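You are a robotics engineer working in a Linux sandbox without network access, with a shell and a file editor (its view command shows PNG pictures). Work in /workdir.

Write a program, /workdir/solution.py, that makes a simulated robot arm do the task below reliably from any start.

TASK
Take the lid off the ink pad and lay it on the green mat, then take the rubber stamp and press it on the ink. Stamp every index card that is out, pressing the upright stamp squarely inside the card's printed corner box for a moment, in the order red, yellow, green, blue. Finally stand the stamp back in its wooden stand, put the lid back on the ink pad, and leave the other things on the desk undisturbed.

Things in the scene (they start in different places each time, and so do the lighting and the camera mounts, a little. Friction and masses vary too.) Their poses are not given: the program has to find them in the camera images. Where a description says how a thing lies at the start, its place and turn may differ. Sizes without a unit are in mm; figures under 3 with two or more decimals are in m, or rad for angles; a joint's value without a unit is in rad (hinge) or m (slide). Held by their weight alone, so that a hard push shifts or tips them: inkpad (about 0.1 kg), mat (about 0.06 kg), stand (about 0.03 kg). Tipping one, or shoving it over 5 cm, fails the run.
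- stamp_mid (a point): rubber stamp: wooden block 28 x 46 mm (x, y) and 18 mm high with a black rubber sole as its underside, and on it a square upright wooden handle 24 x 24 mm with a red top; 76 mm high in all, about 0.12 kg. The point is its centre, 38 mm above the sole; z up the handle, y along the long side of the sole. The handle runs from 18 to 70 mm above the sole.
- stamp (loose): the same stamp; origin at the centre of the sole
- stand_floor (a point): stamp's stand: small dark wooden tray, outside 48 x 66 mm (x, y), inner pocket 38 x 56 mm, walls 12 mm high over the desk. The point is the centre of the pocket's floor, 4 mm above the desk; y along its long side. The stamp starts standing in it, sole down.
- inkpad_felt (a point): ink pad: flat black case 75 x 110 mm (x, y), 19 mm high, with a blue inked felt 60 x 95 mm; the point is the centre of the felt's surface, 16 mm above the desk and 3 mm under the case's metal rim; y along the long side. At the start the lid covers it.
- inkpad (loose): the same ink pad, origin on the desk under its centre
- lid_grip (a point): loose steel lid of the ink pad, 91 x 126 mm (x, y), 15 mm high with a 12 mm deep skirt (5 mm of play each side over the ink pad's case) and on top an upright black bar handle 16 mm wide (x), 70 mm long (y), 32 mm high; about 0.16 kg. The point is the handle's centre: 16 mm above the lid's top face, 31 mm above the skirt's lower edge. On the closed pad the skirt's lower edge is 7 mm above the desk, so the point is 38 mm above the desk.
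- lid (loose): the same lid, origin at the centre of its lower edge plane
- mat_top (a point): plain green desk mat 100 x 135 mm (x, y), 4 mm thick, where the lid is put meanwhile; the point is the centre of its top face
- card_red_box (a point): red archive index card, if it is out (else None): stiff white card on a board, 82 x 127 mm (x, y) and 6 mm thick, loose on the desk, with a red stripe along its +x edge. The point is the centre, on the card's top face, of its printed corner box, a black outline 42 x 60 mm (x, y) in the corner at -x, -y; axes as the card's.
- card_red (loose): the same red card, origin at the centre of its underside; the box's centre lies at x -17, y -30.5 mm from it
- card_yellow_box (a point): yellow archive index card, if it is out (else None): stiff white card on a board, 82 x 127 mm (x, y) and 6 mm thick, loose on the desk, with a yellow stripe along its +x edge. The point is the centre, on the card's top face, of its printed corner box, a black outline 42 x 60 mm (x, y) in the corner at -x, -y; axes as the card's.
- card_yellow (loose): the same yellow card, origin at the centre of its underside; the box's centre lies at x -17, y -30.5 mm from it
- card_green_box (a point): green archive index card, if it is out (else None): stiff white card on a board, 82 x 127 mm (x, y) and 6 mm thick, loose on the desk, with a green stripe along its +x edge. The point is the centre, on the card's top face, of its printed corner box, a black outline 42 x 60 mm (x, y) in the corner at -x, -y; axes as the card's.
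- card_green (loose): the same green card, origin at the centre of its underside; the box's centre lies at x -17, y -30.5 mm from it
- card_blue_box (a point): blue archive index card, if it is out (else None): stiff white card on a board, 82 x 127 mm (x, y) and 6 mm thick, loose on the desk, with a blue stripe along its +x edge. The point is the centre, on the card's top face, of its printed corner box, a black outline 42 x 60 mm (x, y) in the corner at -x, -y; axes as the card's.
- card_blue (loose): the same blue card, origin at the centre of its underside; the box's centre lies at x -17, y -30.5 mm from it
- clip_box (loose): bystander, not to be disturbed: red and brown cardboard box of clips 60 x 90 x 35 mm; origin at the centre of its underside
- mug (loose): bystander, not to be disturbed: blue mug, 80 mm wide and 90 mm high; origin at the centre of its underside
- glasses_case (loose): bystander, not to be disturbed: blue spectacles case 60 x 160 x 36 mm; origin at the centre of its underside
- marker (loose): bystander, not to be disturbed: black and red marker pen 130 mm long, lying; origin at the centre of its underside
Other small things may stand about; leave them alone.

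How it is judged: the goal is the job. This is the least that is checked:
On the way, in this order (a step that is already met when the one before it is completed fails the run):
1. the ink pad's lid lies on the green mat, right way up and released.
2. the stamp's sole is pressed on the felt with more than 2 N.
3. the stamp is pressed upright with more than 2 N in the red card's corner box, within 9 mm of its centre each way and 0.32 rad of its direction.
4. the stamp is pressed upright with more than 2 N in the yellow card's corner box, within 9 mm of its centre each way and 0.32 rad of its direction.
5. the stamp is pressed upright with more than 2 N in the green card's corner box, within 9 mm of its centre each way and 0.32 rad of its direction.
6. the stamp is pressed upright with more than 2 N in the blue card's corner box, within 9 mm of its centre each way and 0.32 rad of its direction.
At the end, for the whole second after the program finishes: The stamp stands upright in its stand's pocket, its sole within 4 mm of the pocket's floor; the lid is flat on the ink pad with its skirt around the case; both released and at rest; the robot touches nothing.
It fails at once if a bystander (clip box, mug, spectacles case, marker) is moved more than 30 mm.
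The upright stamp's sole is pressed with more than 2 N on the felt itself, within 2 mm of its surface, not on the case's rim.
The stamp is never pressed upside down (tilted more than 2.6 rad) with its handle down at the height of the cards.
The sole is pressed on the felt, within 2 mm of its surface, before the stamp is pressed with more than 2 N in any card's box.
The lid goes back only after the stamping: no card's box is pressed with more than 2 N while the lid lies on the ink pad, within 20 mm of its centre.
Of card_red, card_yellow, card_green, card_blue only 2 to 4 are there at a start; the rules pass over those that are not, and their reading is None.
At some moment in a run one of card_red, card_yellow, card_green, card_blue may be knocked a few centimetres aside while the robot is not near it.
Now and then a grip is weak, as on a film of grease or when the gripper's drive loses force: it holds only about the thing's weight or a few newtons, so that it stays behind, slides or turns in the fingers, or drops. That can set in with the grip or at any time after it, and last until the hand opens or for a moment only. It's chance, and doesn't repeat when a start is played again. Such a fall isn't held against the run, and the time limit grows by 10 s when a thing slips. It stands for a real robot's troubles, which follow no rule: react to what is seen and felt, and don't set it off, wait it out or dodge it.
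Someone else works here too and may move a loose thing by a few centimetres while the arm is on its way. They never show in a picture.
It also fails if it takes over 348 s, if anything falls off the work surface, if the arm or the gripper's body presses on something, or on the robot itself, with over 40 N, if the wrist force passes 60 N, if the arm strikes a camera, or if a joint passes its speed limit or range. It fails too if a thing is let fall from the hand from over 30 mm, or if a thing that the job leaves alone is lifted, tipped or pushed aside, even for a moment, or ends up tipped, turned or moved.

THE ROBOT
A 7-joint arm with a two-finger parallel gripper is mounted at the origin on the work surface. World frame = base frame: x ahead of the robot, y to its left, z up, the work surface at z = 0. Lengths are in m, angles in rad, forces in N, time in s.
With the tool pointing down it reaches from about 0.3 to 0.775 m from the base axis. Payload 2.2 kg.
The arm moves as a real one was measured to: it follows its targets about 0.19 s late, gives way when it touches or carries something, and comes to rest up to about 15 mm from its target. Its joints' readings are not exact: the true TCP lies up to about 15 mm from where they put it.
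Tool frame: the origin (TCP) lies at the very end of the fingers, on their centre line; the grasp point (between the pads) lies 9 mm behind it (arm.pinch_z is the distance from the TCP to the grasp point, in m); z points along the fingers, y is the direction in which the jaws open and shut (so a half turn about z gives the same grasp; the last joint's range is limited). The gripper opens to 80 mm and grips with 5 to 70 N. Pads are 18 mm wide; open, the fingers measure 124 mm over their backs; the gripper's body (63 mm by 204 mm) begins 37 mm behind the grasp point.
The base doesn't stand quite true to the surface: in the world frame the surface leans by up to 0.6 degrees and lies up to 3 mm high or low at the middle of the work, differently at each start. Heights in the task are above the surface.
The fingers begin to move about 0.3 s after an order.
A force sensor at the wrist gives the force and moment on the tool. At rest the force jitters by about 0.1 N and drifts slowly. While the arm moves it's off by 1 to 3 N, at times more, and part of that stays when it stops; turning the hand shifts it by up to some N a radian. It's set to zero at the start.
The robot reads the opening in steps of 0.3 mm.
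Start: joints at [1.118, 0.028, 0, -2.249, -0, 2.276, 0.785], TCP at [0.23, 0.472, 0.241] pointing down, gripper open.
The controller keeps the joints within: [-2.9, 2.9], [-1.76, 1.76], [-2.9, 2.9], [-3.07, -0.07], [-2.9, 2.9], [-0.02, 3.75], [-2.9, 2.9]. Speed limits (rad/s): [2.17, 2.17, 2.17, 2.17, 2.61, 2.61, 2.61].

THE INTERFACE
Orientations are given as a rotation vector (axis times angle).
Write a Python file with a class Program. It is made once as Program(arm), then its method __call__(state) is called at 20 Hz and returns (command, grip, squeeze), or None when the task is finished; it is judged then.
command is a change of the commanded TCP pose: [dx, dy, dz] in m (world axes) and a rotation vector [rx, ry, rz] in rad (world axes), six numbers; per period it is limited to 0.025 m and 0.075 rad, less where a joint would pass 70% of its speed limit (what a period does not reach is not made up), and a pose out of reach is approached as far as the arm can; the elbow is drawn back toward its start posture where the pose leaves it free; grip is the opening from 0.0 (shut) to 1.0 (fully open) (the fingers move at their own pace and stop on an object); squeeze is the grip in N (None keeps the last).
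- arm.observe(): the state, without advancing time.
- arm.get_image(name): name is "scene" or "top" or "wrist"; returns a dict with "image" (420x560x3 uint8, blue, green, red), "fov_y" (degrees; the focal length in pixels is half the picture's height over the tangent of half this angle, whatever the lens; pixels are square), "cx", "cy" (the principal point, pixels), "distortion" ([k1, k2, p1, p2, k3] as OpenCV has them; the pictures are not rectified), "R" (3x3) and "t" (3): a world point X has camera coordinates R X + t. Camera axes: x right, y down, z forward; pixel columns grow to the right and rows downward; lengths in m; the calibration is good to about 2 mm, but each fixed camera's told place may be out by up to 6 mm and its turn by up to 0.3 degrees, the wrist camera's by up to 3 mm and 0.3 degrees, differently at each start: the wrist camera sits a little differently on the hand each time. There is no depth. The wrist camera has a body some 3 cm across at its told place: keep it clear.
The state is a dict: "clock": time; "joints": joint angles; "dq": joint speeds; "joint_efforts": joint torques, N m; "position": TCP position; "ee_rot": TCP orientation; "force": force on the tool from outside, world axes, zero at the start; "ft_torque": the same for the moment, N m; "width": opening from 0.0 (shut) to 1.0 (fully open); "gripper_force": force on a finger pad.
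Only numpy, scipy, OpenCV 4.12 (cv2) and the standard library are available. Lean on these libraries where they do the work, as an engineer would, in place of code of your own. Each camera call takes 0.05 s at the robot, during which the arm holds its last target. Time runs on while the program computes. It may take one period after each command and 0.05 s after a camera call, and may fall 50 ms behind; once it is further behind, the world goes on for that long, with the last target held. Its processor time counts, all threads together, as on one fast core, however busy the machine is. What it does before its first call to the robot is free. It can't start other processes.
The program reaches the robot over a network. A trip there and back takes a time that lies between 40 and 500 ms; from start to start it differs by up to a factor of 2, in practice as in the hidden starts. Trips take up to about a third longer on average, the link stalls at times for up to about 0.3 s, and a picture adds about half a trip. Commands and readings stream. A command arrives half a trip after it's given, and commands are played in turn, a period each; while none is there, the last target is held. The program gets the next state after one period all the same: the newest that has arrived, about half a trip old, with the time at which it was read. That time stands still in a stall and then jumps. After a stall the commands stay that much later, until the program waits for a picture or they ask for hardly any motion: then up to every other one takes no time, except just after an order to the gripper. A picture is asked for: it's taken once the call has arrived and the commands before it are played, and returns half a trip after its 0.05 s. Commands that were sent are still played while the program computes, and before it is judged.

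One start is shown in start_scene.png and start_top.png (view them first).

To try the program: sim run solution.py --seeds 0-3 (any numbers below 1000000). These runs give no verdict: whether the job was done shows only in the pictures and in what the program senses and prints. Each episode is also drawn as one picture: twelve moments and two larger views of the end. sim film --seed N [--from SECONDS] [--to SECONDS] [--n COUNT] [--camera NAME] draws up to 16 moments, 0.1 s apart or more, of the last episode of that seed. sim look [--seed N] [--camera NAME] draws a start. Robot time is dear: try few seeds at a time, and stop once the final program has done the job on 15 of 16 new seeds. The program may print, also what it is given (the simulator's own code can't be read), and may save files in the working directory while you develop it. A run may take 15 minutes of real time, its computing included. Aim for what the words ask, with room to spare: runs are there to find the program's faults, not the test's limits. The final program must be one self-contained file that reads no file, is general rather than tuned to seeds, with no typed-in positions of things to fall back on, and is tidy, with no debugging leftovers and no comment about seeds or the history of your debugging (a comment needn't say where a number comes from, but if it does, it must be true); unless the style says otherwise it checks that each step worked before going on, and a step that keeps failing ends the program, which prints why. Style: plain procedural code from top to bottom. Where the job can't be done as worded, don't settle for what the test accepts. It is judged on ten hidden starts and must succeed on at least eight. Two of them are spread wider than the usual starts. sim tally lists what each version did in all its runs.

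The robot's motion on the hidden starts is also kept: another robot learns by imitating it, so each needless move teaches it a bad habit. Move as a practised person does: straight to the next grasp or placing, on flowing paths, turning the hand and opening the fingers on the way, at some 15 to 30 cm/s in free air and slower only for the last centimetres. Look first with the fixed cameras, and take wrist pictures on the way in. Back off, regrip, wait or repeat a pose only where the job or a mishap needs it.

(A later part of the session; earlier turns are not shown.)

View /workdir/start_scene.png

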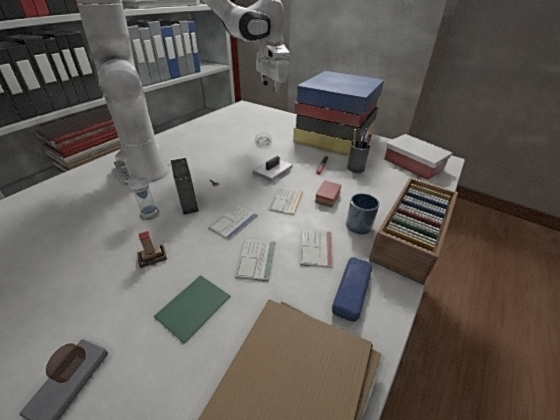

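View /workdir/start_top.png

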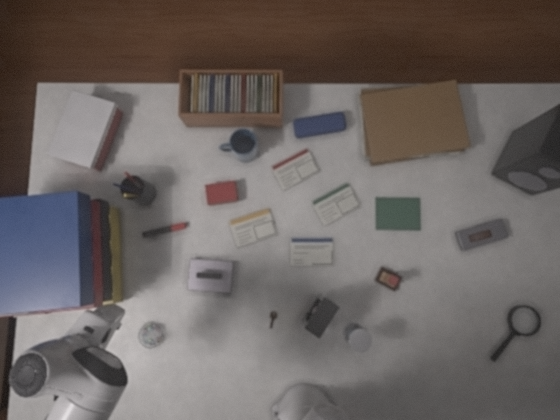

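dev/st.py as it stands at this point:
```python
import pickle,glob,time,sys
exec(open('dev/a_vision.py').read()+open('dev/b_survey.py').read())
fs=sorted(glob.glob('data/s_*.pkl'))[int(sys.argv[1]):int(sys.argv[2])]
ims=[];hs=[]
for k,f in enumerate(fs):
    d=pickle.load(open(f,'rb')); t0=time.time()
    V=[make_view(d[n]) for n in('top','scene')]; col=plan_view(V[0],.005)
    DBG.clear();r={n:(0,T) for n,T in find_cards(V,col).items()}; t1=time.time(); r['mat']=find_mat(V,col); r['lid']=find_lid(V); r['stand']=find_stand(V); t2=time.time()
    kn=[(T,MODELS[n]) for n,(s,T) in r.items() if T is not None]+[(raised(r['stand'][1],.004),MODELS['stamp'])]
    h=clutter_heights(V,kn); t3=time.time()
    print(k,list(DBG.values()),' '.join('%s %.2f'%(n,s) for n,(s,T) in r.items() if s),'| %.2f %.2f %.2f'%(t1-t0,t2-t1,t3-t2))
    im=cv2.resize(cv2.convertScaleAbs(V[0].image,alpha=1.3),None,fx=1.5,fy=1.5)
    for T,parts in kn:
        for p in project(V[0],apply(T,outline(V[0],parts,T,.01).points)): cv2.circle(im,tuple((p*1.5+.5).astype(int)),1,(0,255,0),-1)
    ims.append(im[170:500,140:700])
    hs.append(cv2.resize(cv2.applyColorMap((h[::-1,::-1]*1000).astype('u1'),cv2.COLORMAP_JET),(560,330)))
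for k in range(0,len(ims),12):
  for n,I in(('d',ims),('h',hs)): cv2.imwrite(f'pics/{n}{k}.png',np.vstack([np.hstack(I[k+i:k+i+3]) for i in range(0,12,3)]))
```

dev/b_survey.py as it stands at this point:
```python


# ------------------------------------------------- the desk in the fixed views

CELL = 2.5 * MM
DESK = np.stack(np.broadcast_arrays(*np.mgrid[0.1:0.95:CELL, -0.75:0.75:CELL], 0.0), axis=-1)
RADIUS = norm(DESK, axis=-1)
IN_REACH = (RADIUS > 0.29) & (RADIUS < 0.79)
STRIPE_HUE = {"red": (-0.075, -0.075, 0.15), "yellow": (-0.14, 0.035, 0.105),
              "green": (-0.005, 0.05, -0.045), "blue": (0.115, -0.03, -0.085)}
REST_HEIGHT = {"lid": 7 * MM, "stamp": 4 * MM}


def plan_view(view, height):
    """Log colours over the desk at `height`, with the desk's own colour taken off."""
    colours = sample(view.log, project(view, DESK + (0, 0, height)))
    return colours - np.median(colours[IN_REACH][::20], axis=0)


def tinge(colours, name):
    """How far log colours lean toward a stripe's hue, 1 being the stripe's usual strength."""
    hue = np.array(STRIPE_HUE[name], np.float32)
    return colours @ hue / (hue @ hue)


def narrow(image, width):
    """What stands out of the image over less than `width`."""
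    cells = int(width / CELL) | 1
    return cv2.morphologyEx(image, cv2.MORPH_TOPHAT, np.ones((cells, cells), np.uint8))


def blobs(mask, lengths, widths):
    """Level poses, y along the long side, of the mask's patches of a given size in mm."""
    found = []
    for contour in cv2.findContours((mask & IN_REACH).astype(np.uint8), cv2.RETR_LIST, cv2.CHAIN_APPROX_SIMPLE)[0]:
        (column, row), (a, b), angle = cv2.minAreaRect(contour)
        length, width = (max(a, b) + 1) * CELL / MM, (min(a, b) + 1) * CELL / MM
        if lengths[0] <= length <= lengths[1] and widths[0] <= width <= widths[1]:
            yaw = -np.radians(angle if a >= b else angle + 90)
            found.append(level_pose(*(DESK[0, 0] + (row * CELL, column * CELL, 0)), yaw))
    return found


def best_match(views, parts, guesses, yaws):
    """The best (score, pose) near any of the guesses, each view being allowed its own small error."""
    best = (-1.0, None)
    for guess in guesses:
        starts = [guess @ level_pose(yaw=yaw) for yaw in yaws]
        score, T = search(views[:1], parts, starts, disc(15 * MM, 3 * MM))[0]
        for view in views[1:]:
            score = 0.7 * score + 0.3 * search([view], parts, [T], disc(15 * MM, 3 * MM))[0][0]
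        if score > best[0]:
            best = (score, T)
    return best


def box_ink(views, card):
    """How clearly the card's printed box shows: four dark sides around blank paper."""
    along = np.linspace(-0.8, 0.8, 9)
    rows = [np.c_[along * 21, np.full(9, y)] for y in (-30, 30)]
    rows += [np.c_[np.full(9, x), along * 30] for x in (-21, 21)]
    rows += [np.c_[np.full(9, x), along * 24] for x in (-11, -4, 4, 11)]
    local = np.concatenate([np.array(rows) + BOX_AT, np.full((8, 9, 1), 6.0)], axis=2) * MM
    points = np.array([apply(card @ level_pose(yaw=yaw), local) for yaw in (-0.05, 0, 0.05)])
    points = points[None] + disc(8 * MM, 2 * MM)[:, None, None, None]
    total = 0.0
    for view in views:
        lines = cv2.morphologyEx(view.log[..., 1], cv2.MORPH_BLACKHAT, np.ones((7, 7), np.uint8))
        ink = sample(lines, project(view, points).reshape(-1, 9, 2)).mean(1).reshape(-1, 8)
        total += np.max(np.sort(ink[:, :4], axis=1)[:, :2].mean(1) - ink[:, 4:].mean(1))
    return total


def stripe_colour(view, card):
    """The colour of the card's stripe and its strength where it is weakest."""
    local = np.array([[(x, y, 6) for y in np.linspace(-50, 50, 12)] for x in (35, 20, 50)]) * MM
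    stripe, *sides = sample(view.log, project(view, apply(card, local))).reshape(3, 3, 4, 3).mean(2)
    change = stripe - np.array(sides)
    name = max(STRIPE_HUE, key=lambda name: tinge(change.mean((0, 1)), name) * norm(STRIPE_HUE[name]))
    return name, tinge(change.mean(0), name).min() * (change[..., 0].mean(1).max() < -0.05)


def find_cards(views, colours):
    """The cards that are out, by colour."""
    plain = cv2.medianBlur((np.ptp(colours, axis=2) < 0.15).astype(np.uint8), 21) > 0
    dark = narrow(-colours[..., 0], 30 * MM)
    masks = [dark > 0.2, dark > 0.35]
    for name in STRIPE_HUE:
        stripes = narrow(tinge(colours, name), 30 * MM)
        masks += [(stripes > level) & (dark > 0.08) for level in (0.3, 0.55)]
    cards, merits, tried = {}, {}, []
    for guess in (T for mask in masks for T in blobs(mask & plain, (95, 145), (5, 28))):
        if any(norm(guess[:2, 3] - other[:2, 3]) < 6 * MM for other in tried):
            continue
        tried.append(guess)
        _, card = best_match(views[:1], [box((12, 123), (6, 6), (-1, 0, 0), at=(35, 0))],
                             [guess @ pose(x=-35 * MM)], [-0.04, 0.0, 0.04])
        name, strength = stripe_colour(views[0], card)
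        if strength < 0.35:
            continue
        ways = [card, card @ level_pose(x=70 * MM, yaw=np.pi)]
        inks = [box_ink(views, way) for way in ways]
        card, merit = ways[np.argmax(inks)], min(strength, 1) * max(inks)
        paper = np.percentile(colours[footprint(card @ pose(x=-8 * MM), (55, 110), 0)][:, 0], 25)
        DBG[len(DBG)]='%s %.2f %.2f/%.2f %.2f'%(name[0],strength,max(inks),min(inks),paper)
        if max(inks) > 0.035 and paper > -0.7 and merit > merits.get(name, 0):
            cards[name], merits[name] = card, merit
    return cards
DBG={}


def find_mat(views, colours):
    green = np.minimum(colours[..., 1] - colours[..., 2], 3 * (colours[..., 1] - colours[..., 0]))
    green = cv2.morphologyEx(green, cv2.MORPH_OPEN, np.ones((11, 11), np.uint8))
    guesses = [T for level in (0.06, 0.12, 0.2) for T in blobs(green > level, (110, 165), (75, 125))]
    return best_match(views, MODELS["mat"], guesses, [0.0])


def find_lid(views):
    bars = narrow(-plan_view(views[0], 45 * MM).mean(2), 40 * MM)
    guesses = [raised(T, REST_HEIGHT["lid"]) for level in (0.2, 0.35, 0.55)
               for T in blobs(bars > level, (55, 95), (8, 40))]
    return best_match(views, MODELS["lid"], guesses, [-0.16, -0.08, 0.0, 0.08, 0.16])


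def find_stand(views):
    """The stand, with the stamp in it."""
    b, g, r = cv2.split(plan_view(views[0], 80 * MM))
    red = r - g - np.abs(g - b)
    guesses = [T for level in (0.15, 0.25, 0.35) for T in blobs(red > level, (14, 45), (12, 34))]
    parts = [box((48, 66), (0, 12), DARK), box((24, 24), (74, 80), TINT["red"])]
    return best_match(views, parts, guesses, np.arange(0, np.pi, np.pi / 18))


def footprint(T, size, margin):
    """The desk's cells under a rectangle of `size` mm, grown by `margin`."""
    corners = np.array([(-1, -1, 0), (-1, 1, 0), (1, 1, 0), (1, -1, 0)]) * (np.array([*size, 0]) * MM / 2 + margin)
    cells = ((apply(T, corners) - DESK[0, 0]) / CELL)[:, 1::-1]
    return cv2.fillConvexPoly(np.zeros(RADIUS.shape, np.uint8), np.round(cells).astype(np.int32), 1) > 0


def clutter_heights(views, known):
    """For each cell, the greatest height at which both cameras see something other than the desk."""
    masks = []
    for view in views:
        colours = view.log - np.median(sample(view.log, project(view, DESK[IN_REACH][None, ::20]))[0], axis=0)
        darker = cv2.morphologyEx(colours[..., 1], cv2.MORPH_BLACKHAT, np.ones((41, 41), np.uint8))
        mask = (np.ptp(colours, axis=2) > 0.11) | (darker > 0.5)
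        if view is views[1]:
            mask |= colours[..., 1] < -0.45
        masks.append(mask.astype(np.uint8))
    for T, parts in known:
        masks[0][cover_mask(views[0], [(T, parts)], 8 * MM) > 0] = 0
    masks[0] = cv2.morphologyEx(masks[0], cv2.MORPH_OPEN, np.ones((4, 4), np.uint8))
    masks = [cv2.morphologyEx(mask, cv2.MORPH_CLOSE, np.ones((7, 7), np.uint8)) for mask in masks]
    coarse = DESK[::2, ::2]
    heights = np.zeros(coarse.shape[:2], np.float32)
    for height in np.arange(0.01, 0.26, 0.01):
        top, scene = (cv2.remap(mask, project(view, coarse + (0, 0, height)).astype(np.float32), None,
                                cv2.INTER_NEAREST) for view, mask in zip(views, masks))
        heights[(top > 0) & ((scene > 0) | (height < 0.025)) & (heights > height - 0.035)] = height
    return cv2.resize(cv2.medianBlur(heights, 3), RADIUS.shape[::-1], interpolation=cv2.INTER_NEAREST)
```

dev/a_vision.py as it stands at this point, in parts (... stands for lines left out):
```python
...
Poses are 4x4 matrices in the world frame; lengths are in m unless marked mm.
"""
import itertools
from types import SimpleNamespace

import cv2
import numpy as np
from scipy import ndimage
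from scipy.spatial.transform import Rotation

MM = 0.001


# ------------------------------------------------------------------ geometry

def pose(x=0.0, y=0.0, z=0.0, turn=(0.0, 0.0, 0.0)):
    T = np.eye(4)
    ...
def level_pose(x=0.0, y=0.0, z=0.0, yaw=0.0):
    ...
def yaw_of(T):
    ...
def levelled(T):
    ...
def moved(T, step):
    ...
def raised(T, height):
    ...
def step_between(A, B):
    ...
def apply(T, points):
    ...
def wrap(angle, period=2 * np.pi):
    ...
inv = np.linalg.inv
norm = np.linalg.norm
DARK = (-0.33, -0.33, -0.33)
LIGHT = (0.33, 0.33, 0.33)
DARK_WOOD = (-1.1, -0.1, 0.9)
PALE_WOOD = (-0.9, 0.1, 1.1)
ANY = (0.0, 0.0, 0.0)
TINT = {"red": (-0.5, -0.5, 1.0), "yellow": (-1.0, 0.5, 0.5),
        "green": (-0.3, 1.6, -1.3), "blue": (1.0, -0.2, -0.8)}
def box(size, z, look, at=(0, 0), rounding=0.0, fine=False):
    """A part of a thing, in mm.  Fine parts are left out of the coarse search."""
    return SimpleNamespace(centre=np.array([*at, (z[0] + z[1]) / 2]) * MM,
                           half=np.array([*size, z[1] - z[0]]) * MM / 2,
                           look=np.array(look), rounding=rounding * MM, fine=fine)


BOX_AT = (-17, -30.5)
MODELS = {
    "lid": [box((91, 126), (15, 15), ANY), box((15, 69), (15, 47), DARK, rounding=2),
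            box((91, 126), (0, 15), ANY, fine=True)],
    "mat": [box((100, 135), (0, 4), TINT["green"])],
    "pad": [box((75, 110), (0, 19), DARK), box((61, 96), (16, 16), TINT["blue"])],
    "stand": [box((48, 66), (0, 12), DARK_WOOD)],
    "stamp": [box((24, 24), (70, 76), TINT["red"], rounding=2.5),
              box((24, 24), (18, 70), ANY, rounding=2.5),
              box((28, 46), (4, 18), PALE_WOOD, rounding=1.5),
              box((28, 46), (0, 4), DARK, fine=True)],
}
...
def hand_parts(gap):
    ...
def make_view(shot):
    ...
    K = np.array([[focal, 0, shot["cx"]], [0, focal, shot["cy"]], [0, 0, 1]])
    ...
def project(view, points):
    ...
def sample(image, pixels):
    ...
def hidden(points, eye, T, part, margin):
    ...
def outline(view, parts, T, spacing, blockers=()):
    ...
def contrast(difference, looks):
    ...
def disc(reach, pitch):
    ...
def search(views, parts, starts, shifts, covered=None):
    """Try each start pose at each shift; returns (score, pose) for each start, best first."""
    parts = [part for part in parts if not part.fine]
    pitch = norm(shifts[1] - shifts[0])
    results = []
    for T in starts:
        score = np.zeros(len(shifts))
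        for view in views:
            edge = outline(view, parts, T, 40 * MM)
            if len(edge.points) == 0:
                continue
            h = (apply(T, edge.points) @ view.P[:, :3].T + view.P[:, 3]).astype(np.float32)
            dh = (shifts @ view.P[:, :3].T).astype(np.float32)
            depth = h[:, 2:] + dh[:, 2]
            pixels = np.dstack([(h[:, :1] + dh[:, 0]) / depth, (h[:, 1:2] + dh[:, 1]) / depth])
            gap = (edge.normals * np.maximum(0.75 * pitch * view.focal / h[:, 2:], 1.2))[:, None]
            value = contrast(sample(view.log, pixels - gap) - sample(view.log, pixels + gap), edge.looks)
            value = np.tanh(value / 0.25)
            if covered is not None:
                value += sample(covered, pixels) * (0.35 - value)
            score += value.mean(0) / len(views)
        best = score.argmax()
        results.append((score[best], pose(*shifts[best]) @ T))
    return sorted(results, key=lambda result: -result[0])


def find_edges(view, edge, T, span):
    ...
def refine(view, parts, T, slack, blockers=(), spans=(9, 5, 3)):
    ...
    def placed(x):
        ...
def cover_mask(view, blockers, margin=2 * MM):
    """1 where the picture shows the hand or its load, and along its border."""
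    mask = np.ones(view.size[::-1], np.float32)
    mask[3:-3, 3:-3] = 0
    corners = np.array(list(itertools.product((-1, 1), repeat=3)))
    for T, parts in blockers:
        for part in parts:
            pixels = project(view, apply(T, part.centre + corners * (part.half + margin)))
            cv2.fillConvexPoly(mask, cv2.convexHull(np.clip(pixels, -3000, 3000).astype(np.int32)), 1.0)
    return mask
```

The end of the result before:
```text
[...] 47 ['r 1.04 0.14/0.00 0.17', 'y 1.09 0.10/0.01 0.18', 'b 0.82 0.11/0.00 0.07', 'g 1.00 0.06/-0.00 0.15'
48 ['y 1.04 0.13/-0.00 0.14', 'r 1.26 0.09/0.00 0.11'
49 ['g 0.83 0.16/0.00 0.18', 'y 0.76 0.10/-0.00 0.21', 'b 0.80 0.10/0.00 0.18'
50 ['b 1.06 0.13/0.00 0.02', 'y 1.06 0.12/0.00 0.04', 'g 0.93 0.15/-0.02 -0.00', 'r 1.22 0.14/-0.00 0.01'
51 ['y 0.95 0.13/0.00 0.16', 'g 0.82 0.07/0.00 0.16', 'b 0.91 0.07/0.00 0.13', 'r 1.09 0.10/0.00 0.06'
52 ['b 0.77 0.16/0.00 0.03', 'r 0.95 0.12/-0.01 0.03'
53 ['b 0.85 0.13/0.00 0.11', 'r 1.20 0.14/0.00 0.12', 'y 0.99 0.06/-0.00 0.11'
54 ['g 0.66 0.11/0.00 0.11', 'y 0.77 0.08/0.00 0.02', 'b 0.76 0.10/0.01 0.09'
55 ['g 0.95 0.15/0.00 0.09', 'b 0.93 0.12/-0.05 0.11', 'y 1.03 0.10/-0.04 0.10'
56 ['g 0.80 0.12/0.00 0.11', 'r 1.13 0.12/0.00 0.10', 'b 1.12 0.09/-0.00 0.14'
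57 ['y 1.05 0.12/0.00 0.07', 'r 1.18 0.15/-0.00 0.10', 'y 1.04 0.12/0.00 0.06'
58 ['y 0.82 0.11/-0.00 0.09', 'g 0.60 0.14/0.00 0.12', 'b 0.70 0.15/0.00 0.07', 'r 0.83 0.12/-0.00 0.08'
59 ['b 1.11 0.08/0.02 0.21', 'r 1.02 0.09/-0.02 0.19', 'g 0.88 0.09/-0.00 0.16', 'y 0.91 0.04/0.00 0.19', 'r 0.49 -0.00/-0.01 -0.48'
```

```bash
cd /workdir; python3 - <<'E'
s=open('dev/b_survey.py').read()
def rep(a,b):
    global s
    assert a in s,a
    s=s.replace(a,b)
rep("disc(8 * MM, 2 * MM)[:, None, None, None]","disc(12 * MM, 2 * MM)[:, None, None, None]")
rep("max(inks) > 0.035 and paper > -0.7","max(inks) > 0.025 and paper > -0.55")
open('dev/b_survey.py','w').write(s)
s=open('dev/a_vision.py').read()
rep("(0.35 - value)","(0.15 - value)")
open('dev/a_vision.py','w').write(s)
E
OMP_NUM_THREADS=1 python3 dev/st.py 0 60 | cut -d']' -f1 | grep -o "[a-z] [0-9.]* [-0-9.]*/[-0-9.]* [-0-9.]*" | sort -t' ' -k3 | head -14
sed -i '/DBG/d' dev/b_survey.py; sed -i 's/DBG.clear();//; s/list(DBG.values())/list(r)/' dev/st.py
cat > dev/c_motion.py <<'E'


# -------------------------------------------------------------------- motion

PERIOD = 0.05
TRAVEL_SPEED = 0.29
TURN_SPEED = 1.25
SQUEEZE = 45.0
OPEN_GAP = 56.0                                # mm
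HANDLE_WIDTH = {"lid": 16.0, "stamp": 24.0}    # mm
DOWN = pose(turn=(np.pi, 0.0, 0.0))

robot = SimpleNamespace()    # the arm: its readings, what it was told and what it holds
desk = SimpleNamespace()     # the things: where each was last seen, and the clutter's heights


class Setback(Exception):
    """A step did not work and may be tried again."""


class GiveUp(Exception):
    """The job cannot be finished."""


def tool_pose():
    return pose(*robot.state["position"], robot.state["ee_rot"])


def gap():
    """The opening between the fingers in mm."""
    return robot.state["width"] * 80


def tick(target):
    """Command one period's step toward the tool pose `target`."""
    step = step_between(robot.sent[-1], target)
    step /= max(1, norm(step[:3]) / 0.024, norm(step[3:]) / 0.074)
    robot.sent.append(moved(robot.sent[-1], step))
    yield step, robot.gap_order / 80, SQUEEZE
    if robot.held and gap() < HANDLE_WIDTH[robot.held] / 2:
        name, robot.held = robot.held, None
        desk.things[name] = level_pose(*(tool_pose() @ robot.in_hand)[:2, 3], desk.height)
        desk.dropped = name
        yield from brake()
        raise Setback(f"the {name} slipped out of the fingers")


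def hold(seconds):
    for _ in range(round(seconds / PERIOD)):
        yield from tick(robot.sent[-1])


def brake():
    step = step_between(robot.sent[-2], robot.sent[-1])
    for share in (0.8, 0.6, 0.4, 0.2):
        yield from tick(moved(robot.sent[-1], step * share))


def ramp(periods):
    """Shares of a move done after each period: speeding up, steady, slowing down."""
    middle = np.arange(periods) + 0.5
    speed = np.sin(np.minimum(np.minimum(middle, periods - middle) / 9, 1) * np.pi / 2)
    return np.cumsum(speed) / speed.sum()


def periods_for(seconds):
    """How many periods a ramp needs for a move that takes `seconds` at full speed."""
    return int(max(seconds + 0.33, 1.45 * np.sqrt(seconds)) / PERIOD) + 1


def measure_lag():
    """While moving fast, note by how many periods the readings trail the commands."""
    recent = np.array([T[:3, 3] for T in robot.sent[-30:]])[::-1]
    lag = norm(recent - robot.state["position"], axis=1).argmin()
    if 0 < lag < 29 and norm(recent[lag] - recent[lag + 1]) > 0.15 * PERIOD:
        robot.lags.append(lag)


def lag_periods():
    return int(np.median(robot.lags[-30:]))


def underside(size, z, at=(0, 0)):
    """Points spread over a horizontal rectangle given in mm."""
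    xs, ys = (np.linspace(-s / 2, s / 2, int(s / 15) + 2) + c for s, c in zip(size, at))
    return np.array([(x, y, z) for x in xs for y in ys]) * MM


BODY_POINTS = np.vstack([underside((63, 204), -46), underside((30, 30), -76, at=(81, 10)),
                         underside((30, 30), -108, at=(81, 10))])
FINGER_POINTS = underside((18, OPEN_GAP + 30), 0)
LOAD_POINTS = {"lid": underside((91, 126), 0), "stamp": underside((28, 46), 0)}


def obstacle_heights(margin, ignore=()):
    """The height of whatever is within `margin` of each of the desk's cells."""
    heights = desk.clutter.copy()
    for name, T in desk.things.items():
        if name not in ignore and name != robot.held:
            for part in MODELS[name]:
                corners = apply(T, part.centre + CORNERS * part.half)
                outline_cells = cv2.convexHull(cells_of(corners)[:, ::-1].astype(np.int32))
                patch = cv2.fillConvexPoly(np.zeros_like(heights), outline_cells, corners[:, 2].max() - desk.height)
                heights = np.maximum(heights, patch)
    width = 2 * round(margin / CELL) + 1
    return cv2.dilate(heights, cv2.getStructuringElement(cv2.MORPH_ELLIPSE, (width, width))) + desk.height


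def clearance(heights, T, points):
    """By how much the given points of a tool at T clear the obstacles."""
    world = apply(T, points)
    rows, columns = cells_of(world).T
    return np.min(world[:, 2] - heights[rows, columns])


def turn_to(goal):
    """The turn about the vertical that leads to `goal`, and how it strains the last joint."""
    start = robot.sent[-1]
    swing = np.arctan2(goal[1, 3], goal[0, 3]) - np.arctan2(start[1, 3], start[0, 3])
    shortest = wrap(np.arctan2(goal[1, 1], goal[0, 1]) - np.arctan2(start[1, 1], start[0, 1]))
    now = tool_pose()
    behind = wrap(np.arctan2(start[1, 1], start[0, 1]) - np.arctan2(now[1, 1], now[0, 1]))
    turns = shortest + np.array([0, -2 * np.pi, 2 * np.pi])
    strain = np.maximum(np.abs(robot.state["joints"][6] - behind - turns + swing) - 2.55, 0)
    best = np.argmin(np.abs(turns) + 50 * strain)
    return turns[best], swing, strain[best]


def climb(start, top, needed, leaving, longest):
    """Heights that rise from `start` to `top` and stay above `needed` once the hand is `leaving`.

    The move across has to wait for as many periods as the result is longer than `needed`.
    """
    quickest = periods_for((top - start) / 0.22)
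    plans = [(length, 0) for length in range(longest, quickest, -3)] + [(quickest, w) for w in range(quickest + 1)]
    for length, wait in plans:
        heights = np.r_[start + (top - start) * ramp(length), np.full(len(needed) + wait, top)]
        if np.all((heights[wait:wait + len(needed)] >= needed - 1e-6) | ~leaving):
            break
    return heights[:max(len(needed) + wait, length)]


def travel(goal):
    """One flowing move to the tool pose `goal`, no higher over the things on the way than needed."""
    start = robot.sent[-1]
    turn, swing, _ = turn_to(goal)
    rest = step_between(start, moved(goal, np.r_[0, 0, 0, 0, 0, -turn]))
    distance = norm(rest[:2])
    shares = ramp(periods_for(max(distance / TRAVEL_SPEED, (max(abs(turn), abs(turn - swing)) + norm(rest[3:])) / TURN_SPEED)))
    middle = start[:2, 3] + rest[:2] / 2
    bow = middle / norm(middle) * np.clip(0.43 - norm(middle), 0, 0.2 * distance)
    path = [moved(moved(start, s * rest), np.r_[4 * s * (1 - s) * bow, 0, 0, 0, s * turn]) for s in shares]

    load = apply(robot.in_hand, LOAD_POINTS[robot.held]) if robot.held else FINGER_POINTS
    points, heights = np.vstack([BODY_POINTS, load]), obstacle_heights(18 * MM)
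    needed = np.array([T[2, 3] - clearance(heights, T, points) + 18 * MM for T in path])
    first, last = start[2, 3], max(goal[2, 3], min(needed[-1], goal[2, 3] + 50 * MM))
    top = max(needed.max(), first, last)
    swept = shares * (distance + 0.1 * abs(turn))
    longest = len(path) if top == max(first, last) else len(path) // 2
    rise = climb(first, top, needed, swept > 2 * MM, longest)
    fall = climb(last, top, needed[::-1], (swept < swept[-1] - 2 * MM)[::-1], longest)[::-1]
    before, after = len(rise) - len(path), len(fall) - len(path)
    path = [start] * before + path + [path[-1]] * after
    rise, fall = np.r_[rise, np.full(after, top)], np.r_[np.full(before, top), fall]
    for T, z in zip(path, rise + fall - top):
        yield from tick(raised(T, z - T[2, 3]))
        measure_lag()


def lower(goal, point, gate, tolerance, push=0.0):
    """Bring the tool down onto `goal`, making up for what the joints' friction holds back.

    The frame `point` (given in the tool's frame) goes below the height `gate` over its goal only
    once it is within `tolerance` of its line.  With `push`, it goes on until that force is felt.
    Returns the force felt.
    """
    goal, to_tool, lag = goal @ point, inv(point), lag_periods()
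    away = step_between(goal, robot.sent[-1] @ point)
    height, away[2] = away[2], 0.0
    shares = ramp(periods_for(max(norm(away[:2]) / 0.15, norm(away[3:]) / 0.8)))
    trim, speed, forces, lined_up, waited = np.zeros(6), 0.0, [], False, 0
    for count in itertools.count():
        now = tool_pose() @ point
        error = step_between(goal, now)
        if error[2] > gate or len(forces) < 3:
            forces.append(robot.state["force"][2])
        felt = robot.state["force"][2] - np.median(forces[-15:])
        if felt > (push or 6.0) or height <= (-35 * MM if push else 0.0):
            return felt

        sag = step_between(robot.sent[-1 - lag] @ point, now)
        sag[3:5] -= np.clip(sag[3:5], -0.02, 0.02)
        if height > 0 and felt < 2.0:
            trim += 0.25 * (-sag - trim)
        waited += height < gate + 2 * MM
        in_line = norm(error[:2]) < tolerance * (1 + waited / 50) and abs(error[5]) < 15 * tolerance * (1 + waited / 50)
        lined_up = lined_up or (in_line and count >= len(shares) + lag // 2)
        if waited > 100 and not lined_up:
            raise Setback("the arm does not come into line")

        if not lined_up:
            wanted = min(0.11, 4.0 * (height - gate))
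        elif height > (-push * MM if push else 0.0):
            wanted = np.clip(4.0 * (height + push * MM), 0.025, 0.04 if push and height < gate else 0.11)
        else:
            wanted = 0.007
        speed = min(max(wanted, 0.0), speed + 0.02)
        height -= speed * PERIOD
        step = away * (1 - shares[min(count, len(shares) - 1)]) + trim
        yield from tick(moved(raised(goal, height), step) @ to_tool)


def close_on(name):
    robot.gap_order = 0.0
    widths = []
    while len(widths) < 50:
        yield from tick(robot.sent[-1])
        widths.append(gap())
        if len(widths) > 3 and widths[-1] < OPEN_GAP - 8 and widths[-2] - widths[-1] < 0.5 and robot.state["gripper_force"] > 1.0:
            break
        if gap() < HANDLE_WIDTH[name] / 2:
            break
    if abs(gap() - HANDLE_WIDTH[name]) > 4:
        yield from let_go()
        raise Setback(f"the fingers missed the {name}'s handle")


def let_go():
    robot.held, robot.gap_order, before = None, OPEN_GAP, gap()
    for _ in range(50):
        yield from tick(robot.sent[-1])
        if gap() > min(before + 3, OPEN_GAP - 3):
            return
    raise GiveUp("the fingers do not open")
E
cat > dev/d_task.py <<'E'


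# --------------------------------------------------------------- wrist looks

LYING_FLAT = np.array([0.01, 0.01, 0.006, 0.001, 0.001, 0.1])


def wrist_view():
    """A wrist picture, with the tool's pose at that moment and what hides the desk in it."""
    view = make_view(robot.arm.get_image("wrist"))
    robot.state = robot.arm.observe()
    robot.sent += [robot.sent[-1]] * 30
    view.tool = view.pose @ inv(robot.camera_mount)
    view.blockers = [(view.tool, hand_parts(gap()))]
    if robot.held:
        check_grip(view)
        view.blockers.append((view.tool @ robot.in_hand, MODELS[robot.held]))
    return view


def best_fit(view, parts, starts, shifts, slack, keep=3):
    """Search, then refine the best few; returns the pose and the quality of its fit."""
    found = search([view], parts, starts, shifts, cover_mask(view, view.blockers))
    return max((refine(view, parts, T, slack, view.blockers) for _, T in found[:keep]), key=lambda fit: fit[1])


def check_grip(view):
    """Measure how the load sits between the fingers."""
    parts, jaw_axis = MODELS[robot.held], np.abs(robot.in_hand[1, :3])
    sideways = np.arange(-4, 5)[:, None] * MM * view.tool[:3, 1]
    starts = [view.tool @ level_pose(yaw=yaw) @ robot.in_hand for yaw in (-0.03, 0, 0.03)]
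    slack = np.r_[0.001 + 0.002 * jaw_axis, 0.004, 0.004, 0.015]
    T, quality = best_fit(view, parts, starts, sideways, slack, keep=1)
    if quality < 0.75:
        pinch = pose(z=-robot.arm.pinch_z)
        starts = [view.tool @ pinch @ pose(turn=(0, pitch, 0)) @ inv(pinch) @ robot.in_hand
                  for pitch in np.arange(-0.6, 0.61, 0.075)]
        shifts = disc(24 * MM, 2 * MM)[:, [0, 2, 1]] @ view.tool[:3, :3].T
        slack = np.r_[0.003, 0.003, 0.003, np.array([0.004, 0.004, 0.015]) + 0.04 * jaw_axis]
        shifted, better = best_fit(view, parts, starts, shifts, slack)
        if better > quality + 0.1:
            T, quality = shifted, better
    if quality > 0.5:
        robot.in_hand = inv(view.tool) @ T


def spot(view, name, reach, turn):
    """The thing's pose in a wrist picture, within `reach` and `turn` of where it was last seen, or None."""
    guess = desk.things[name]
    levels = [0.0] if desk.height_seen else [-9 * MM, 0.0, 9 * MM]
    guesses = [guess, guess @ level_pose(x=70 * MM, yaw=np.pi)] if name in TINT and turn > 1 else [guess]
    starts = [raised(T, z) @ level_pose(yaw=yaw) for T in guesses for z in levels
              for yaw in np.arange(-turn, turn + 0.01, 0.09)]
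    T, quality = best_fit(view, MODELS[name], starts, disc(reach, max(3 * MM, reach / 24)), LYING_FLAT)
    in_sight = outline(view, MODELS[name], T, 4 * MM, view.blockers).share
    return T if quality > 0.55 and in_sight > 0.25 else None


def note(name, T):
    """Remember a thing's pose; its height also tells how high the desk lies for the arm."""
    if name != desk.dropped:
        shift = T[2, 3] - desk.things[name][2, 3]
        desk.things = {other: raised(P, shift) for other, P in desk.things.items()}
        desk.height, desk.height_seen = desk.height + shift, True
    desk.things[name] = T


def go_and_look(name, hover):
    """Travel to the tool pose `hover` and find the thing from there, or else from further off."""
    for back, up, reach, turn in ((0, 0, 0.06, 0.45), (0.04, 0.06, 0.11, 1.62)):
        yield from travel(raised(hover @ pose(x=-back), up))
        T = spot(wrist_view(), name, reach, turn)
        if T is not None:
            note(name, T)
            return T
    raise Setback(f"the {name} is not to be seen")


# --------------------------------------------------------------------- steps

GRASP_HEIGHT = {"lid": 37 * MM, "stamp": 55 * MM}    # of the pads' centre over the thing's origin
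HOVER = {"lid": 65 * MM, "stamp": 65 * MM}           # over the grasp, for the wrist picture


def grasp_pose(name, quarter_turns, lean=0.0):
    """The tool's pose in the thing's frame."""
    return (level_pose(z=GRASP_HEIGHT[name], yaw=quarter_turns * np.pi / 2) @ DOWN
            @ pose(turn=(0, lean, 0)) @ pose(z=robot.arm.pinch_z))


def awkwardness(tool, heights):
    """The cost of a tool pose: the turn to get there, the last joint's strain, the lack of room."""
    turn, _, strain = turn_to(tool)
    cramp = sum(np.clip(6 * MM - clearance(h, tool, BODY_POINTS), 0, 15 * MM) for h in heights)
    return abs(turn) + 30 * strain + 150 * cramp


def room_around(ignore):
    return [obstacle_heights(margin, ignore) for margin in (3 * MM, 10 * MM, 17 * MM)]


def grip(name, T, grasp):
    """Lower the open fingers onto the handle of the thing at T and close them."""
    felt = yield from lower(T @ grasp, np.eye(4), 30 * MM, 3 * MM)
    if felt > 6.0:
        raise Setback(f"the fingers struck something on the way to the {name}")
    yield from close_on(name)
    off = step_between(inv(grasp), inv(tool_pose()) @ T)
    robot.in_hand = moved(inv(grasp), off * (1, 0, 1, 0, 1, 0))
    robot.held, robot.grasp, desk.dropped = name, grasp, None


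def pick_up(name):
    if robot.held == name:
        return
    robot.gap_order = OPEN_GAP
    if desk.dropped == name:
        yield from find_dropped(name)
    T, heights = desk.things[name], room_around([name])
    options = [(turns, lean) for turns in ((1, 3) if name == "lid" else range(4)) for lean in (0.0, -0.3, 0.3)]
    turns, lean = min(options, key=lambda o: awkwardness(T @ grasp_pose(name, *o), heights) + 5 * abs(o[1]))
    grasp = grasp_pose(name, turns, lean)
    seen = yield from go_and_look(name, raised(T @ grasp, HOVER[name]))
    yield from grip(name, seen, grasp)


def put_down(target, seat, gate, tolerance, push, back=0.0):
    """Bring the load down on `seat`, a pose in the target's frame, until `push` N is felt."""
    heights = room_around([target])
    ways = [seat, seat @ level_pose(yaw=np.pi)]
    seat = min(ways, key=lambda way: awkwardness(desk.things[target] @ way @ inv(robot.in_hand), heights))
    hover = raised(desk.things[target] @ seat @ inv(robot.in_hand), 58 * MM) @ pose(x=-back)
    T = yield from go_and_look(target, hover)
    seat = min(ways, key=lambda way: norm(step_between(hover, T @ way @ inv(robot.in_hand))[3:]))
    felt = yield from lower(T @ seat @ inv(robot.in_hand), robot.in_hand, gate, tolerance, push)
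    if felt < push:
        raise Setback(f"the {robot.held} met nothing on the {target}")
    return T @ seat


def miss(seat):
    """How far the load is off `seat`: x, y, z in the seat's axes."""
    return (inv(seat) @ tool_pose() @ robot.in_hand)[:3, 3]


def release():
    name = robot.held
    desk.things[name] = levelled(tool_pose() @ robot.in_hand)
    yield from let_go()


def lid_to_mat():
    yield from pick_up("lid")
    desk.things.setdefault("pad", raised(desk.things["lid"], -REST_HEIGHT["lid"]))
    seat = yield from put_down("mat", pose(z=4 * MM), 10 * MM, 3 * MM, 3.0, back=30 * MM)
    if miss(seat)[2] > 8 * MM:
        raise Setback("the lid rests on something above the mat")
    yield from release()


def press(target, seat):
    """Press the stamp on `seat`; the picture taken meanwhile shows whether it stands right."""
    yield from pick_up("stamp")
    yield from put_down(target, seat, 10 * MM, 3 * MM, 4.5)
    view = wrist_view()
    stamp = view.tool @ robot.in_hand
    T = spot(view, target, 9 * MM, 0.0)
    if T is None:
        raise Setback(f"the {target} has moved from under the stamp")
    off = inv(T @ seat) @ stamp
    if np.abs(off[:2, 3]).max() > 6 * MM or abs(wrap(yaw_of(off), np.pi)) > 0.15 or off[2, 2] < np.cos(0.12):
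        raise Setback(f"the stamp did not stand squarely on the {target}")
    slid = step_between(inv(robot.grasp), robot.in_hand)
    if abs(slid[2]) > 8 * MM or norm(slid[3:]) > 0.12:
        yield from release()
        yield from hold(0.3)
        yield from grip("stamp", levelled(stamp), robot.grasp)


def stamp_to_stand():
    yield from pick_up("stamp")
    seat = yield from put_down("stand", pose(z=4 * MM), 14 * MM, 1.5 * MM, 3.0, back=15 * MM)
    view = wrist_view()
    off = (inv(seat) @ view.tool @ robot.in_hand)[:3, 3]
    if off[2] > 5 * MM:
        raise Setback("the stamp rests on the stand's wall")
    yield from release()


def lid_to_pad():
    yield from pick_up("lid")
    seat = yield from put_down("pad", pose(z=REST_HEIGHT["lid"]), 18 * MM, 1.5 * MM, 3.0, back=45 * MM)
    yield from hold(0.15)
    if miss(seat)[2] > 6 * MM:
        raise Setback("the lid rests on the ink pad's rim")
    yield from release()
    yield from travel(raised(robot.sent[-1], 80 * MM))
    view = wrist_view()
    lid, quality = best_fit(view, MODELS["lid"], [seat], disc(24 * MM, 2 * MM), np.array([0.01] * 3 + [0.05] * 3))
    off = inv(seat) @ lid
    if quality < 0.5 or np.abs(off[:2, 3]).max() > 8 * MM or off[2, 3] > 5 * MM or off[2, 2] < np.cos(0.07):
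        desk.dropped = "lid"
        raise Setback("the lid does not sit on the ink pad")


def find_dropped(name):
    raise GiveUp("dropped")
    yield


def attempt(step, *arguments):
    for _ in range(5):
        try:
            return (yield from step(*arguments))
        except Setback as setback:
            print(f"{robot.state['clock']:.1f} s: {setback}")
    raise GiveUp("the same step has failed five times")


def survey():
    """Find the things and the clutter with the fixed cameras; returns the cards' colours in order."""
    views = [make_view(robot.arm.get_image(name)) for name in ("top", "scene")]
    colours = plan_view(views[0], 5 * MM)
    cards = find_cards(views, colours)
    desk.things = dict(cards)
    for name, least, (score, T) in (("mat", 0.15, find_mat(views, colours)), ("lid", 0.35, find_lid(views)),
                                    ("stand", 0.4, find_stand(views))):
        if score < least:
            raise Setback(f"the fixed cameras do not show the {name}")
        desk.things[name] = T
    if len(cards) < 2:
        raise Setback("the fixed cameras show fewer than two cards")
    desk.things["stamp"] = raised(desk.things["stand"], REST_HEIGHT["stamp"])
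    desk.clutter = clutter_heights(views, [(T, MODELS[name]) for name, T in desk.things.items()])
    desk.height, desk.height_seen, desk.dropped = 0.0, False, None
    yield from hold(PERIOD)
    return [colour for colour in TINT if colour in cards]


def job():
    robot.sent, robot.lags = [tool_pose()] * 30, [9]
    robot.held, robot.gap_order = None, 80.0
    robot.camera_mount = inv(tool_pose()) @ make_view(robot.arm.get_image("wrist")).pose
    cards = yield from attempt(survey)

    yield from attempt(lid_to_mat)
    yield from attempt(press, "pad", pose(z=16 * MM))
    for colour in cards:
        yield from attempt(press, colour, pose(*np.array([*BOX_AT, 6]) * MM))
    yield from attempt(stamp_to_stand)
    yield from attempt(lid_to_pad)
    print(f"{robot.state['clock']:.1f} s: done, stamped {', '.join(cards)}")


class Program:
    def __init__(self, arm):
        robot.arm = arm
        self.steps = job()

    def __call__(self, state):
        robot.state = state
        try:
            return next(self.steps, None)
        except GiveUp as reason:
            print(f"{state['clock']:.1f} s: giving up: {reason}")
            return None
E
python3 - <<'E'
s=open('dev/a_vision.py').read()
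s=s.replace("    corners = np.array(list(itertools.product((-1, 1), repeat=3)))\n","").replace("part.centre + corners *","part.centre + CORNERS *")
s=s.replace("BOX_AT = (-17, -30.5)\n","CORNERS = np.array(list(itertools.product((-1, 1), repeat=3)))\nBOX_AT = (-17, -30.5)\n").replace("from scipy import ndimage\n","")
open('dev/a_vision.py','w').write(s)
s=open('dev/b_survey.py').read()
s=s.replace('def plan_view','''def cells_of(points):
    """Row and column of the desk's cell under each point."""
    return np.clip(np.round((points - DESK[0, 0])[:, :2] / CELL).astype(int), 0, np.array(RADIUS.shape) - 1)


def plan_view''',1)
s=s.replace('''    cells = ((apply(T, corners) - DESK[0, 0]) / CELL)[:, 1::-1]
    return cv2.fillConvexPoly(np.zeros(RADIUS.shape, np.uint8), np.round(cells).astype(np.int32), 1) > 0''','''    cells = cells_of(apply(T, corners))[:, ::-1].astype(np.int32)
    return cv2.fillConvexPoly(np.zeros(RADIUS.shape, np.uint8), cells, 1) > 0''')
open('dev/b_survey.py','w').write(s)
E
cat > dev/log_wrap.py <<'E'


# ---- development logging
import pickle, time, os
LOG=SimpleNamespace(ticks=[],pics=[],ev=[])
def _p(*a): print('%5.1f'%robot.state['clock'],*a)
def _mm(v): return np.round(np.array(v)*1000,1).tolist()
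_best_fit=best_fit
def best_fit(view,parts,starts,shifts,slack,keep=3):
    T,q=_best_fit(view,parts,starts,shifts,slack,keep)
    n=[k for k in MODELS if MODELS[k] is parts][0]
    LOG.pics[-1]['fits'].append((n,T,q,list(view.blockers),starts,shifts,slack)); view.qs=getattr(view,'qs','')+' %s:%.2f'%(n,q)
    return T,q
_spot=spot
def spot(view,name,reach,turn):
    T=_spot(view,name,reach,turn)
    d=None if T is None else step_between(desk.things[name],T)
    _p('see',view.qs,'None' if T is None else (_mm(d[:3]),round(d[5],2)), 'hand',None if not robot.held else _mm(step_between(inv(robot.grasp),robot.in_hand)), '' if T is None or reach>.01 else ('OFF',_mm((inv(T)@view.tool@robot.in_hand)[:3,3]-((-.017,-.0305,.006) if name in TINT else (0,0,.016))),round(wrap(yaw_of(inv(T)@view.tool@robot.in_hand),np.pi),3)))
    return T
_lower=lower
def lower(goal,point,gate,tol,push=0.0):
    t=robot.state['clock']; LOG.ev.append((len(LOG.ticks),goal,point))
    f=yield from _lower(goal,point,gate,tol,push)
    _p('  lower %.1fs lag %d felt %.1f'%(robot.state['clock']-t,lag_periods(),f),_mm(step_between(goal@point,tool_pose()@point)))
    return f
_grip=grip
def grip(name,T,grasp):
    yield from _grip(name,T,grasp); _p('  gripped',name,round(gap(),1),_mm(step_between(inv(grasp),robot.in_hand)),'lean',round(np.arccos(min(1,-grasp[2,2])),2))
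class _Arm:
    def __init__(s,a): s.a=a; s.pinch_z=a.pinch_z; s.observe=a.observe
    def get_image(s,n):
        c=s.a.get_image(n); LOG.pics.append(dict(name=n,shot=c,fits=[],t=robot.state['clock'],held=robot.held)); return c
_P=Program
class Program(_P):
    def __init__(s,arm): _P.__init__(s,_Arm(arm))
    def __call__(s,st):
        try: r=_P.__call__(s,st)
        except Exception:
            import traceback; print(traceback.format_exc()); r=None
        LOG.ticks.append(dict(st,sent=robot.sent[-1],order=robot.gap_order,held=robot.held))
        if r is None:
            key='%04d'%(abs(LOG.pics[1]['shot']['t'][0]*1e6)%10000); print('log',key)
            pickle.dump((LOG,robot.camera_mount,getattr(desk,'clutter',None)),open('/workdir/data/run_%s.pkl'%key,'wb'))
        return r
E
cat > dev/build.sh <<'E'
cd /workdir; cat dev/a_vision.py dev/b_survey.py dev/c_motion.py dev/d_task.py > solution.py; cat solution.py dev/log_wrap.py > dev/logged.py
E
sh dev/build.sh; time sim run dev/logged.py --seeds 5
```

```text
r 0.62 -0.00/-0.01 -0.38
r 0.53 0.01/-0.00 -0.36
r 0.59 0.01/-0.00 -0.37
r 0.59 0.01/-0.00 -0.57
r 0.49 0.01/0.00 -0.31
r 0.66 0.01/0.00 -0.42
r 0.51 0.01/0.01 0.04
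r 0.85 0.04/0.02 0.14
y 0.91 0.05/0.02 0.19
y 0.99 0.05/0.02 0.25
g 1.00 0.07/-0.00 0.15
b 1.11 0.07/-0.01 0.22
r 1.08 0.07/0.00 0.15
y 0.89 0.07/0.00 0.16
seed 5: ran (59.53 s, 0.91 s of it while the program computed)
  peaks (forces smoothed over 0.04 s; joint_speed as a share of its limit): {'wrist_N': 11.5, 'joint_speed': 0.42}; upsets: ['card_blue knocked at 57.8 s']
  printed:
      4.5 see  lid:0.73 ([5.4, -10.2, 1.7], np.float64(0.01)) hand None 
      6.4   lower 1.9s lag 8 felt -0.3 [-0.9, 0.3, 10.9, 8.6, 6.0, 2.9]
      7.4   gripped lid 15.6 [1.1, 0.0, -1.4, 0.0, -10.1, 0.0] lean 0.0
     10.5 see  lid:0.86 mat:0.97 None hand [1.3, 1.4, 0.3, 3.5, -12.8, 5.2] 
     11.6 see  lid:0.88 mat:1.00 ([4.4, 32.1, 0.6], np.float64(0.02)) hand [1.2, 1.3, 0.4, 5.4, -13.7, 4.9] 
     14.5   lower 2.9s lag 9 felt 6.5 [0.9, -1.1, 2.2, -7.3, 8.6, 3.3]
     17.0 see  stamp:0.75 ([7.4, -0.4, 1.3], np.float64(-0.03)) hand None 
     18.8   lower 1.8s lag 9 felt -0.3 [-1.3, -0.3, 10.9, -15.7, 4.5, 3.1]
     19.7   gripped stamp 23.6 [-0.2, 0.0, 2.3, -0.0, 13.4, 0.0] lean 0.0
     22.3 see  stamp:0.77 pad:0.94 ([2.4, -1.6, -3.5], np.float64(0.01)) hand [-0.2, 0.7, 2.5, 0.3, 13.2, -9.9] 
     24.6   lower 2.2s lag 7 felt 4.7 [2.3, 0.8, -0.4, 3.7, 10.2, -4.7]
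     24.9 see  stamp:0.82 pad:0.93 ([1.0, 0.7, -0.5], np.float64(0.0)) hand [-0.4, 0.9, 2.5, 0.4, 12.8, -39.4] ('OFF', [1.8, -0.3, 0.1], np.float64(0.02))
     27.1 see  stamp:0.79 red:0.97 ([6.0, -4.8, -2.0], np.float64(0.02)) hand [-0.2, 0.8, 2.7, 0.7, 13.0, -15.6] 
     29.3   lower 2.2s lag 7 felt 5.2 [2.6, -0.9, 2.5, -1.7, 9.8, 13.5]
     29.7 see  stamp:0.70 stamp:0.53 red:0.93 ([-1.2, 1.6, 1.7], np.float64(0.0)) hand [-0.1, 0.2, 2.7, 1.2, 13.0, -43.1] ('OFF', [-1.0, -4.5, 0.7], np.float64(0.034))
     31.6 see  stamp:0.69 stamp:0.56 yellow:0.96 ([10.1, -7.7, 0.6], np.float64(0.02)) hand [-0.1, 1.0, 2.8, 1.1, 12.8, -38.1] 
     33.6   lower 2.1s lag 8 felt 7.0 [0.1, -1.1, 3.7, -8.4, 15.0, 3.5]
     33.9 see  stamp:0.77 yellow:0.84 ([-2.2, -0.6, 3.5], np.float64(0.01)) hand [-0.0, 1.1, 3.0, 1.0, 12.8, -55.9] ('OFF', [-1.6, -1.7, -0.0], np.float64(0.011))
     37.2 see  stamp:0.89 blue:0.97 ([11.3, -6.1, -0.5], np.float64(-0.0)) hand [-0.4, 1.1, 3.0, 1.3, 13.0, -47.9] 
     39.4   lower 2.2s lag 8 felt 12.4 [3.0, 1.8, 1.7, 4.1, 11.1, -7.1]
     39.8 see  stamp:0.75 blue:0.96 ([-0.3, 0.9, -0.3], np.float64(0.0)) hand [-0.7, 0.9, 3.0, 1.4, 13.1, -24.6] ('OFF', [1.2, 3.2, 1.9], np.float64(-0.026))
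     41.9 see  stamp:0.82 stand:0.96 ([8.9, -0.5, 5.7], np.float64(0.0)) hand [-0.7, 0.9, 3.3, 1.8, 13.0, -47.7] 
     44.0   lower 2.1s lag 7 felt 4.1 [0.3, -0.8, -1.7, -6.8, 11.7, 3.5]
     47.1 see  lid:0.80 ([4.5, -0.1, -3.4], np.float64(-0.0)) hand None 
     48.4   lower 1.3s lag 7 felt -1.0 [-5.5, -3.8, 9.9, -1.0, 12.1, -4.9]
     49.4   gripped lid 15.6 [-0.6, 0.0, -6.9, -0.0, 3.5, 0.0] lean 0.0
     52.7 see  lid:0.63 lid:0.67 pad:0.95 ([0.5, 0.2, -1.2], np.float64(0.0)) hand [-0.3, 1.3, -7.4, -1.9, 5.3, 13.3] 
     55.7   lower 3.0s lag 9 felt 5.3 [-3.3, 1.2, 0.5, 8.6, 10.8, 0.5]
    58.1 s: done, stamped red, yellow, blue
    log 2854
seed 5 drawn, picture: /workdir/pics/film_64_5.png
1 run

real	1m14.969s
user	0m0.024s
sys	0m0.014s
```

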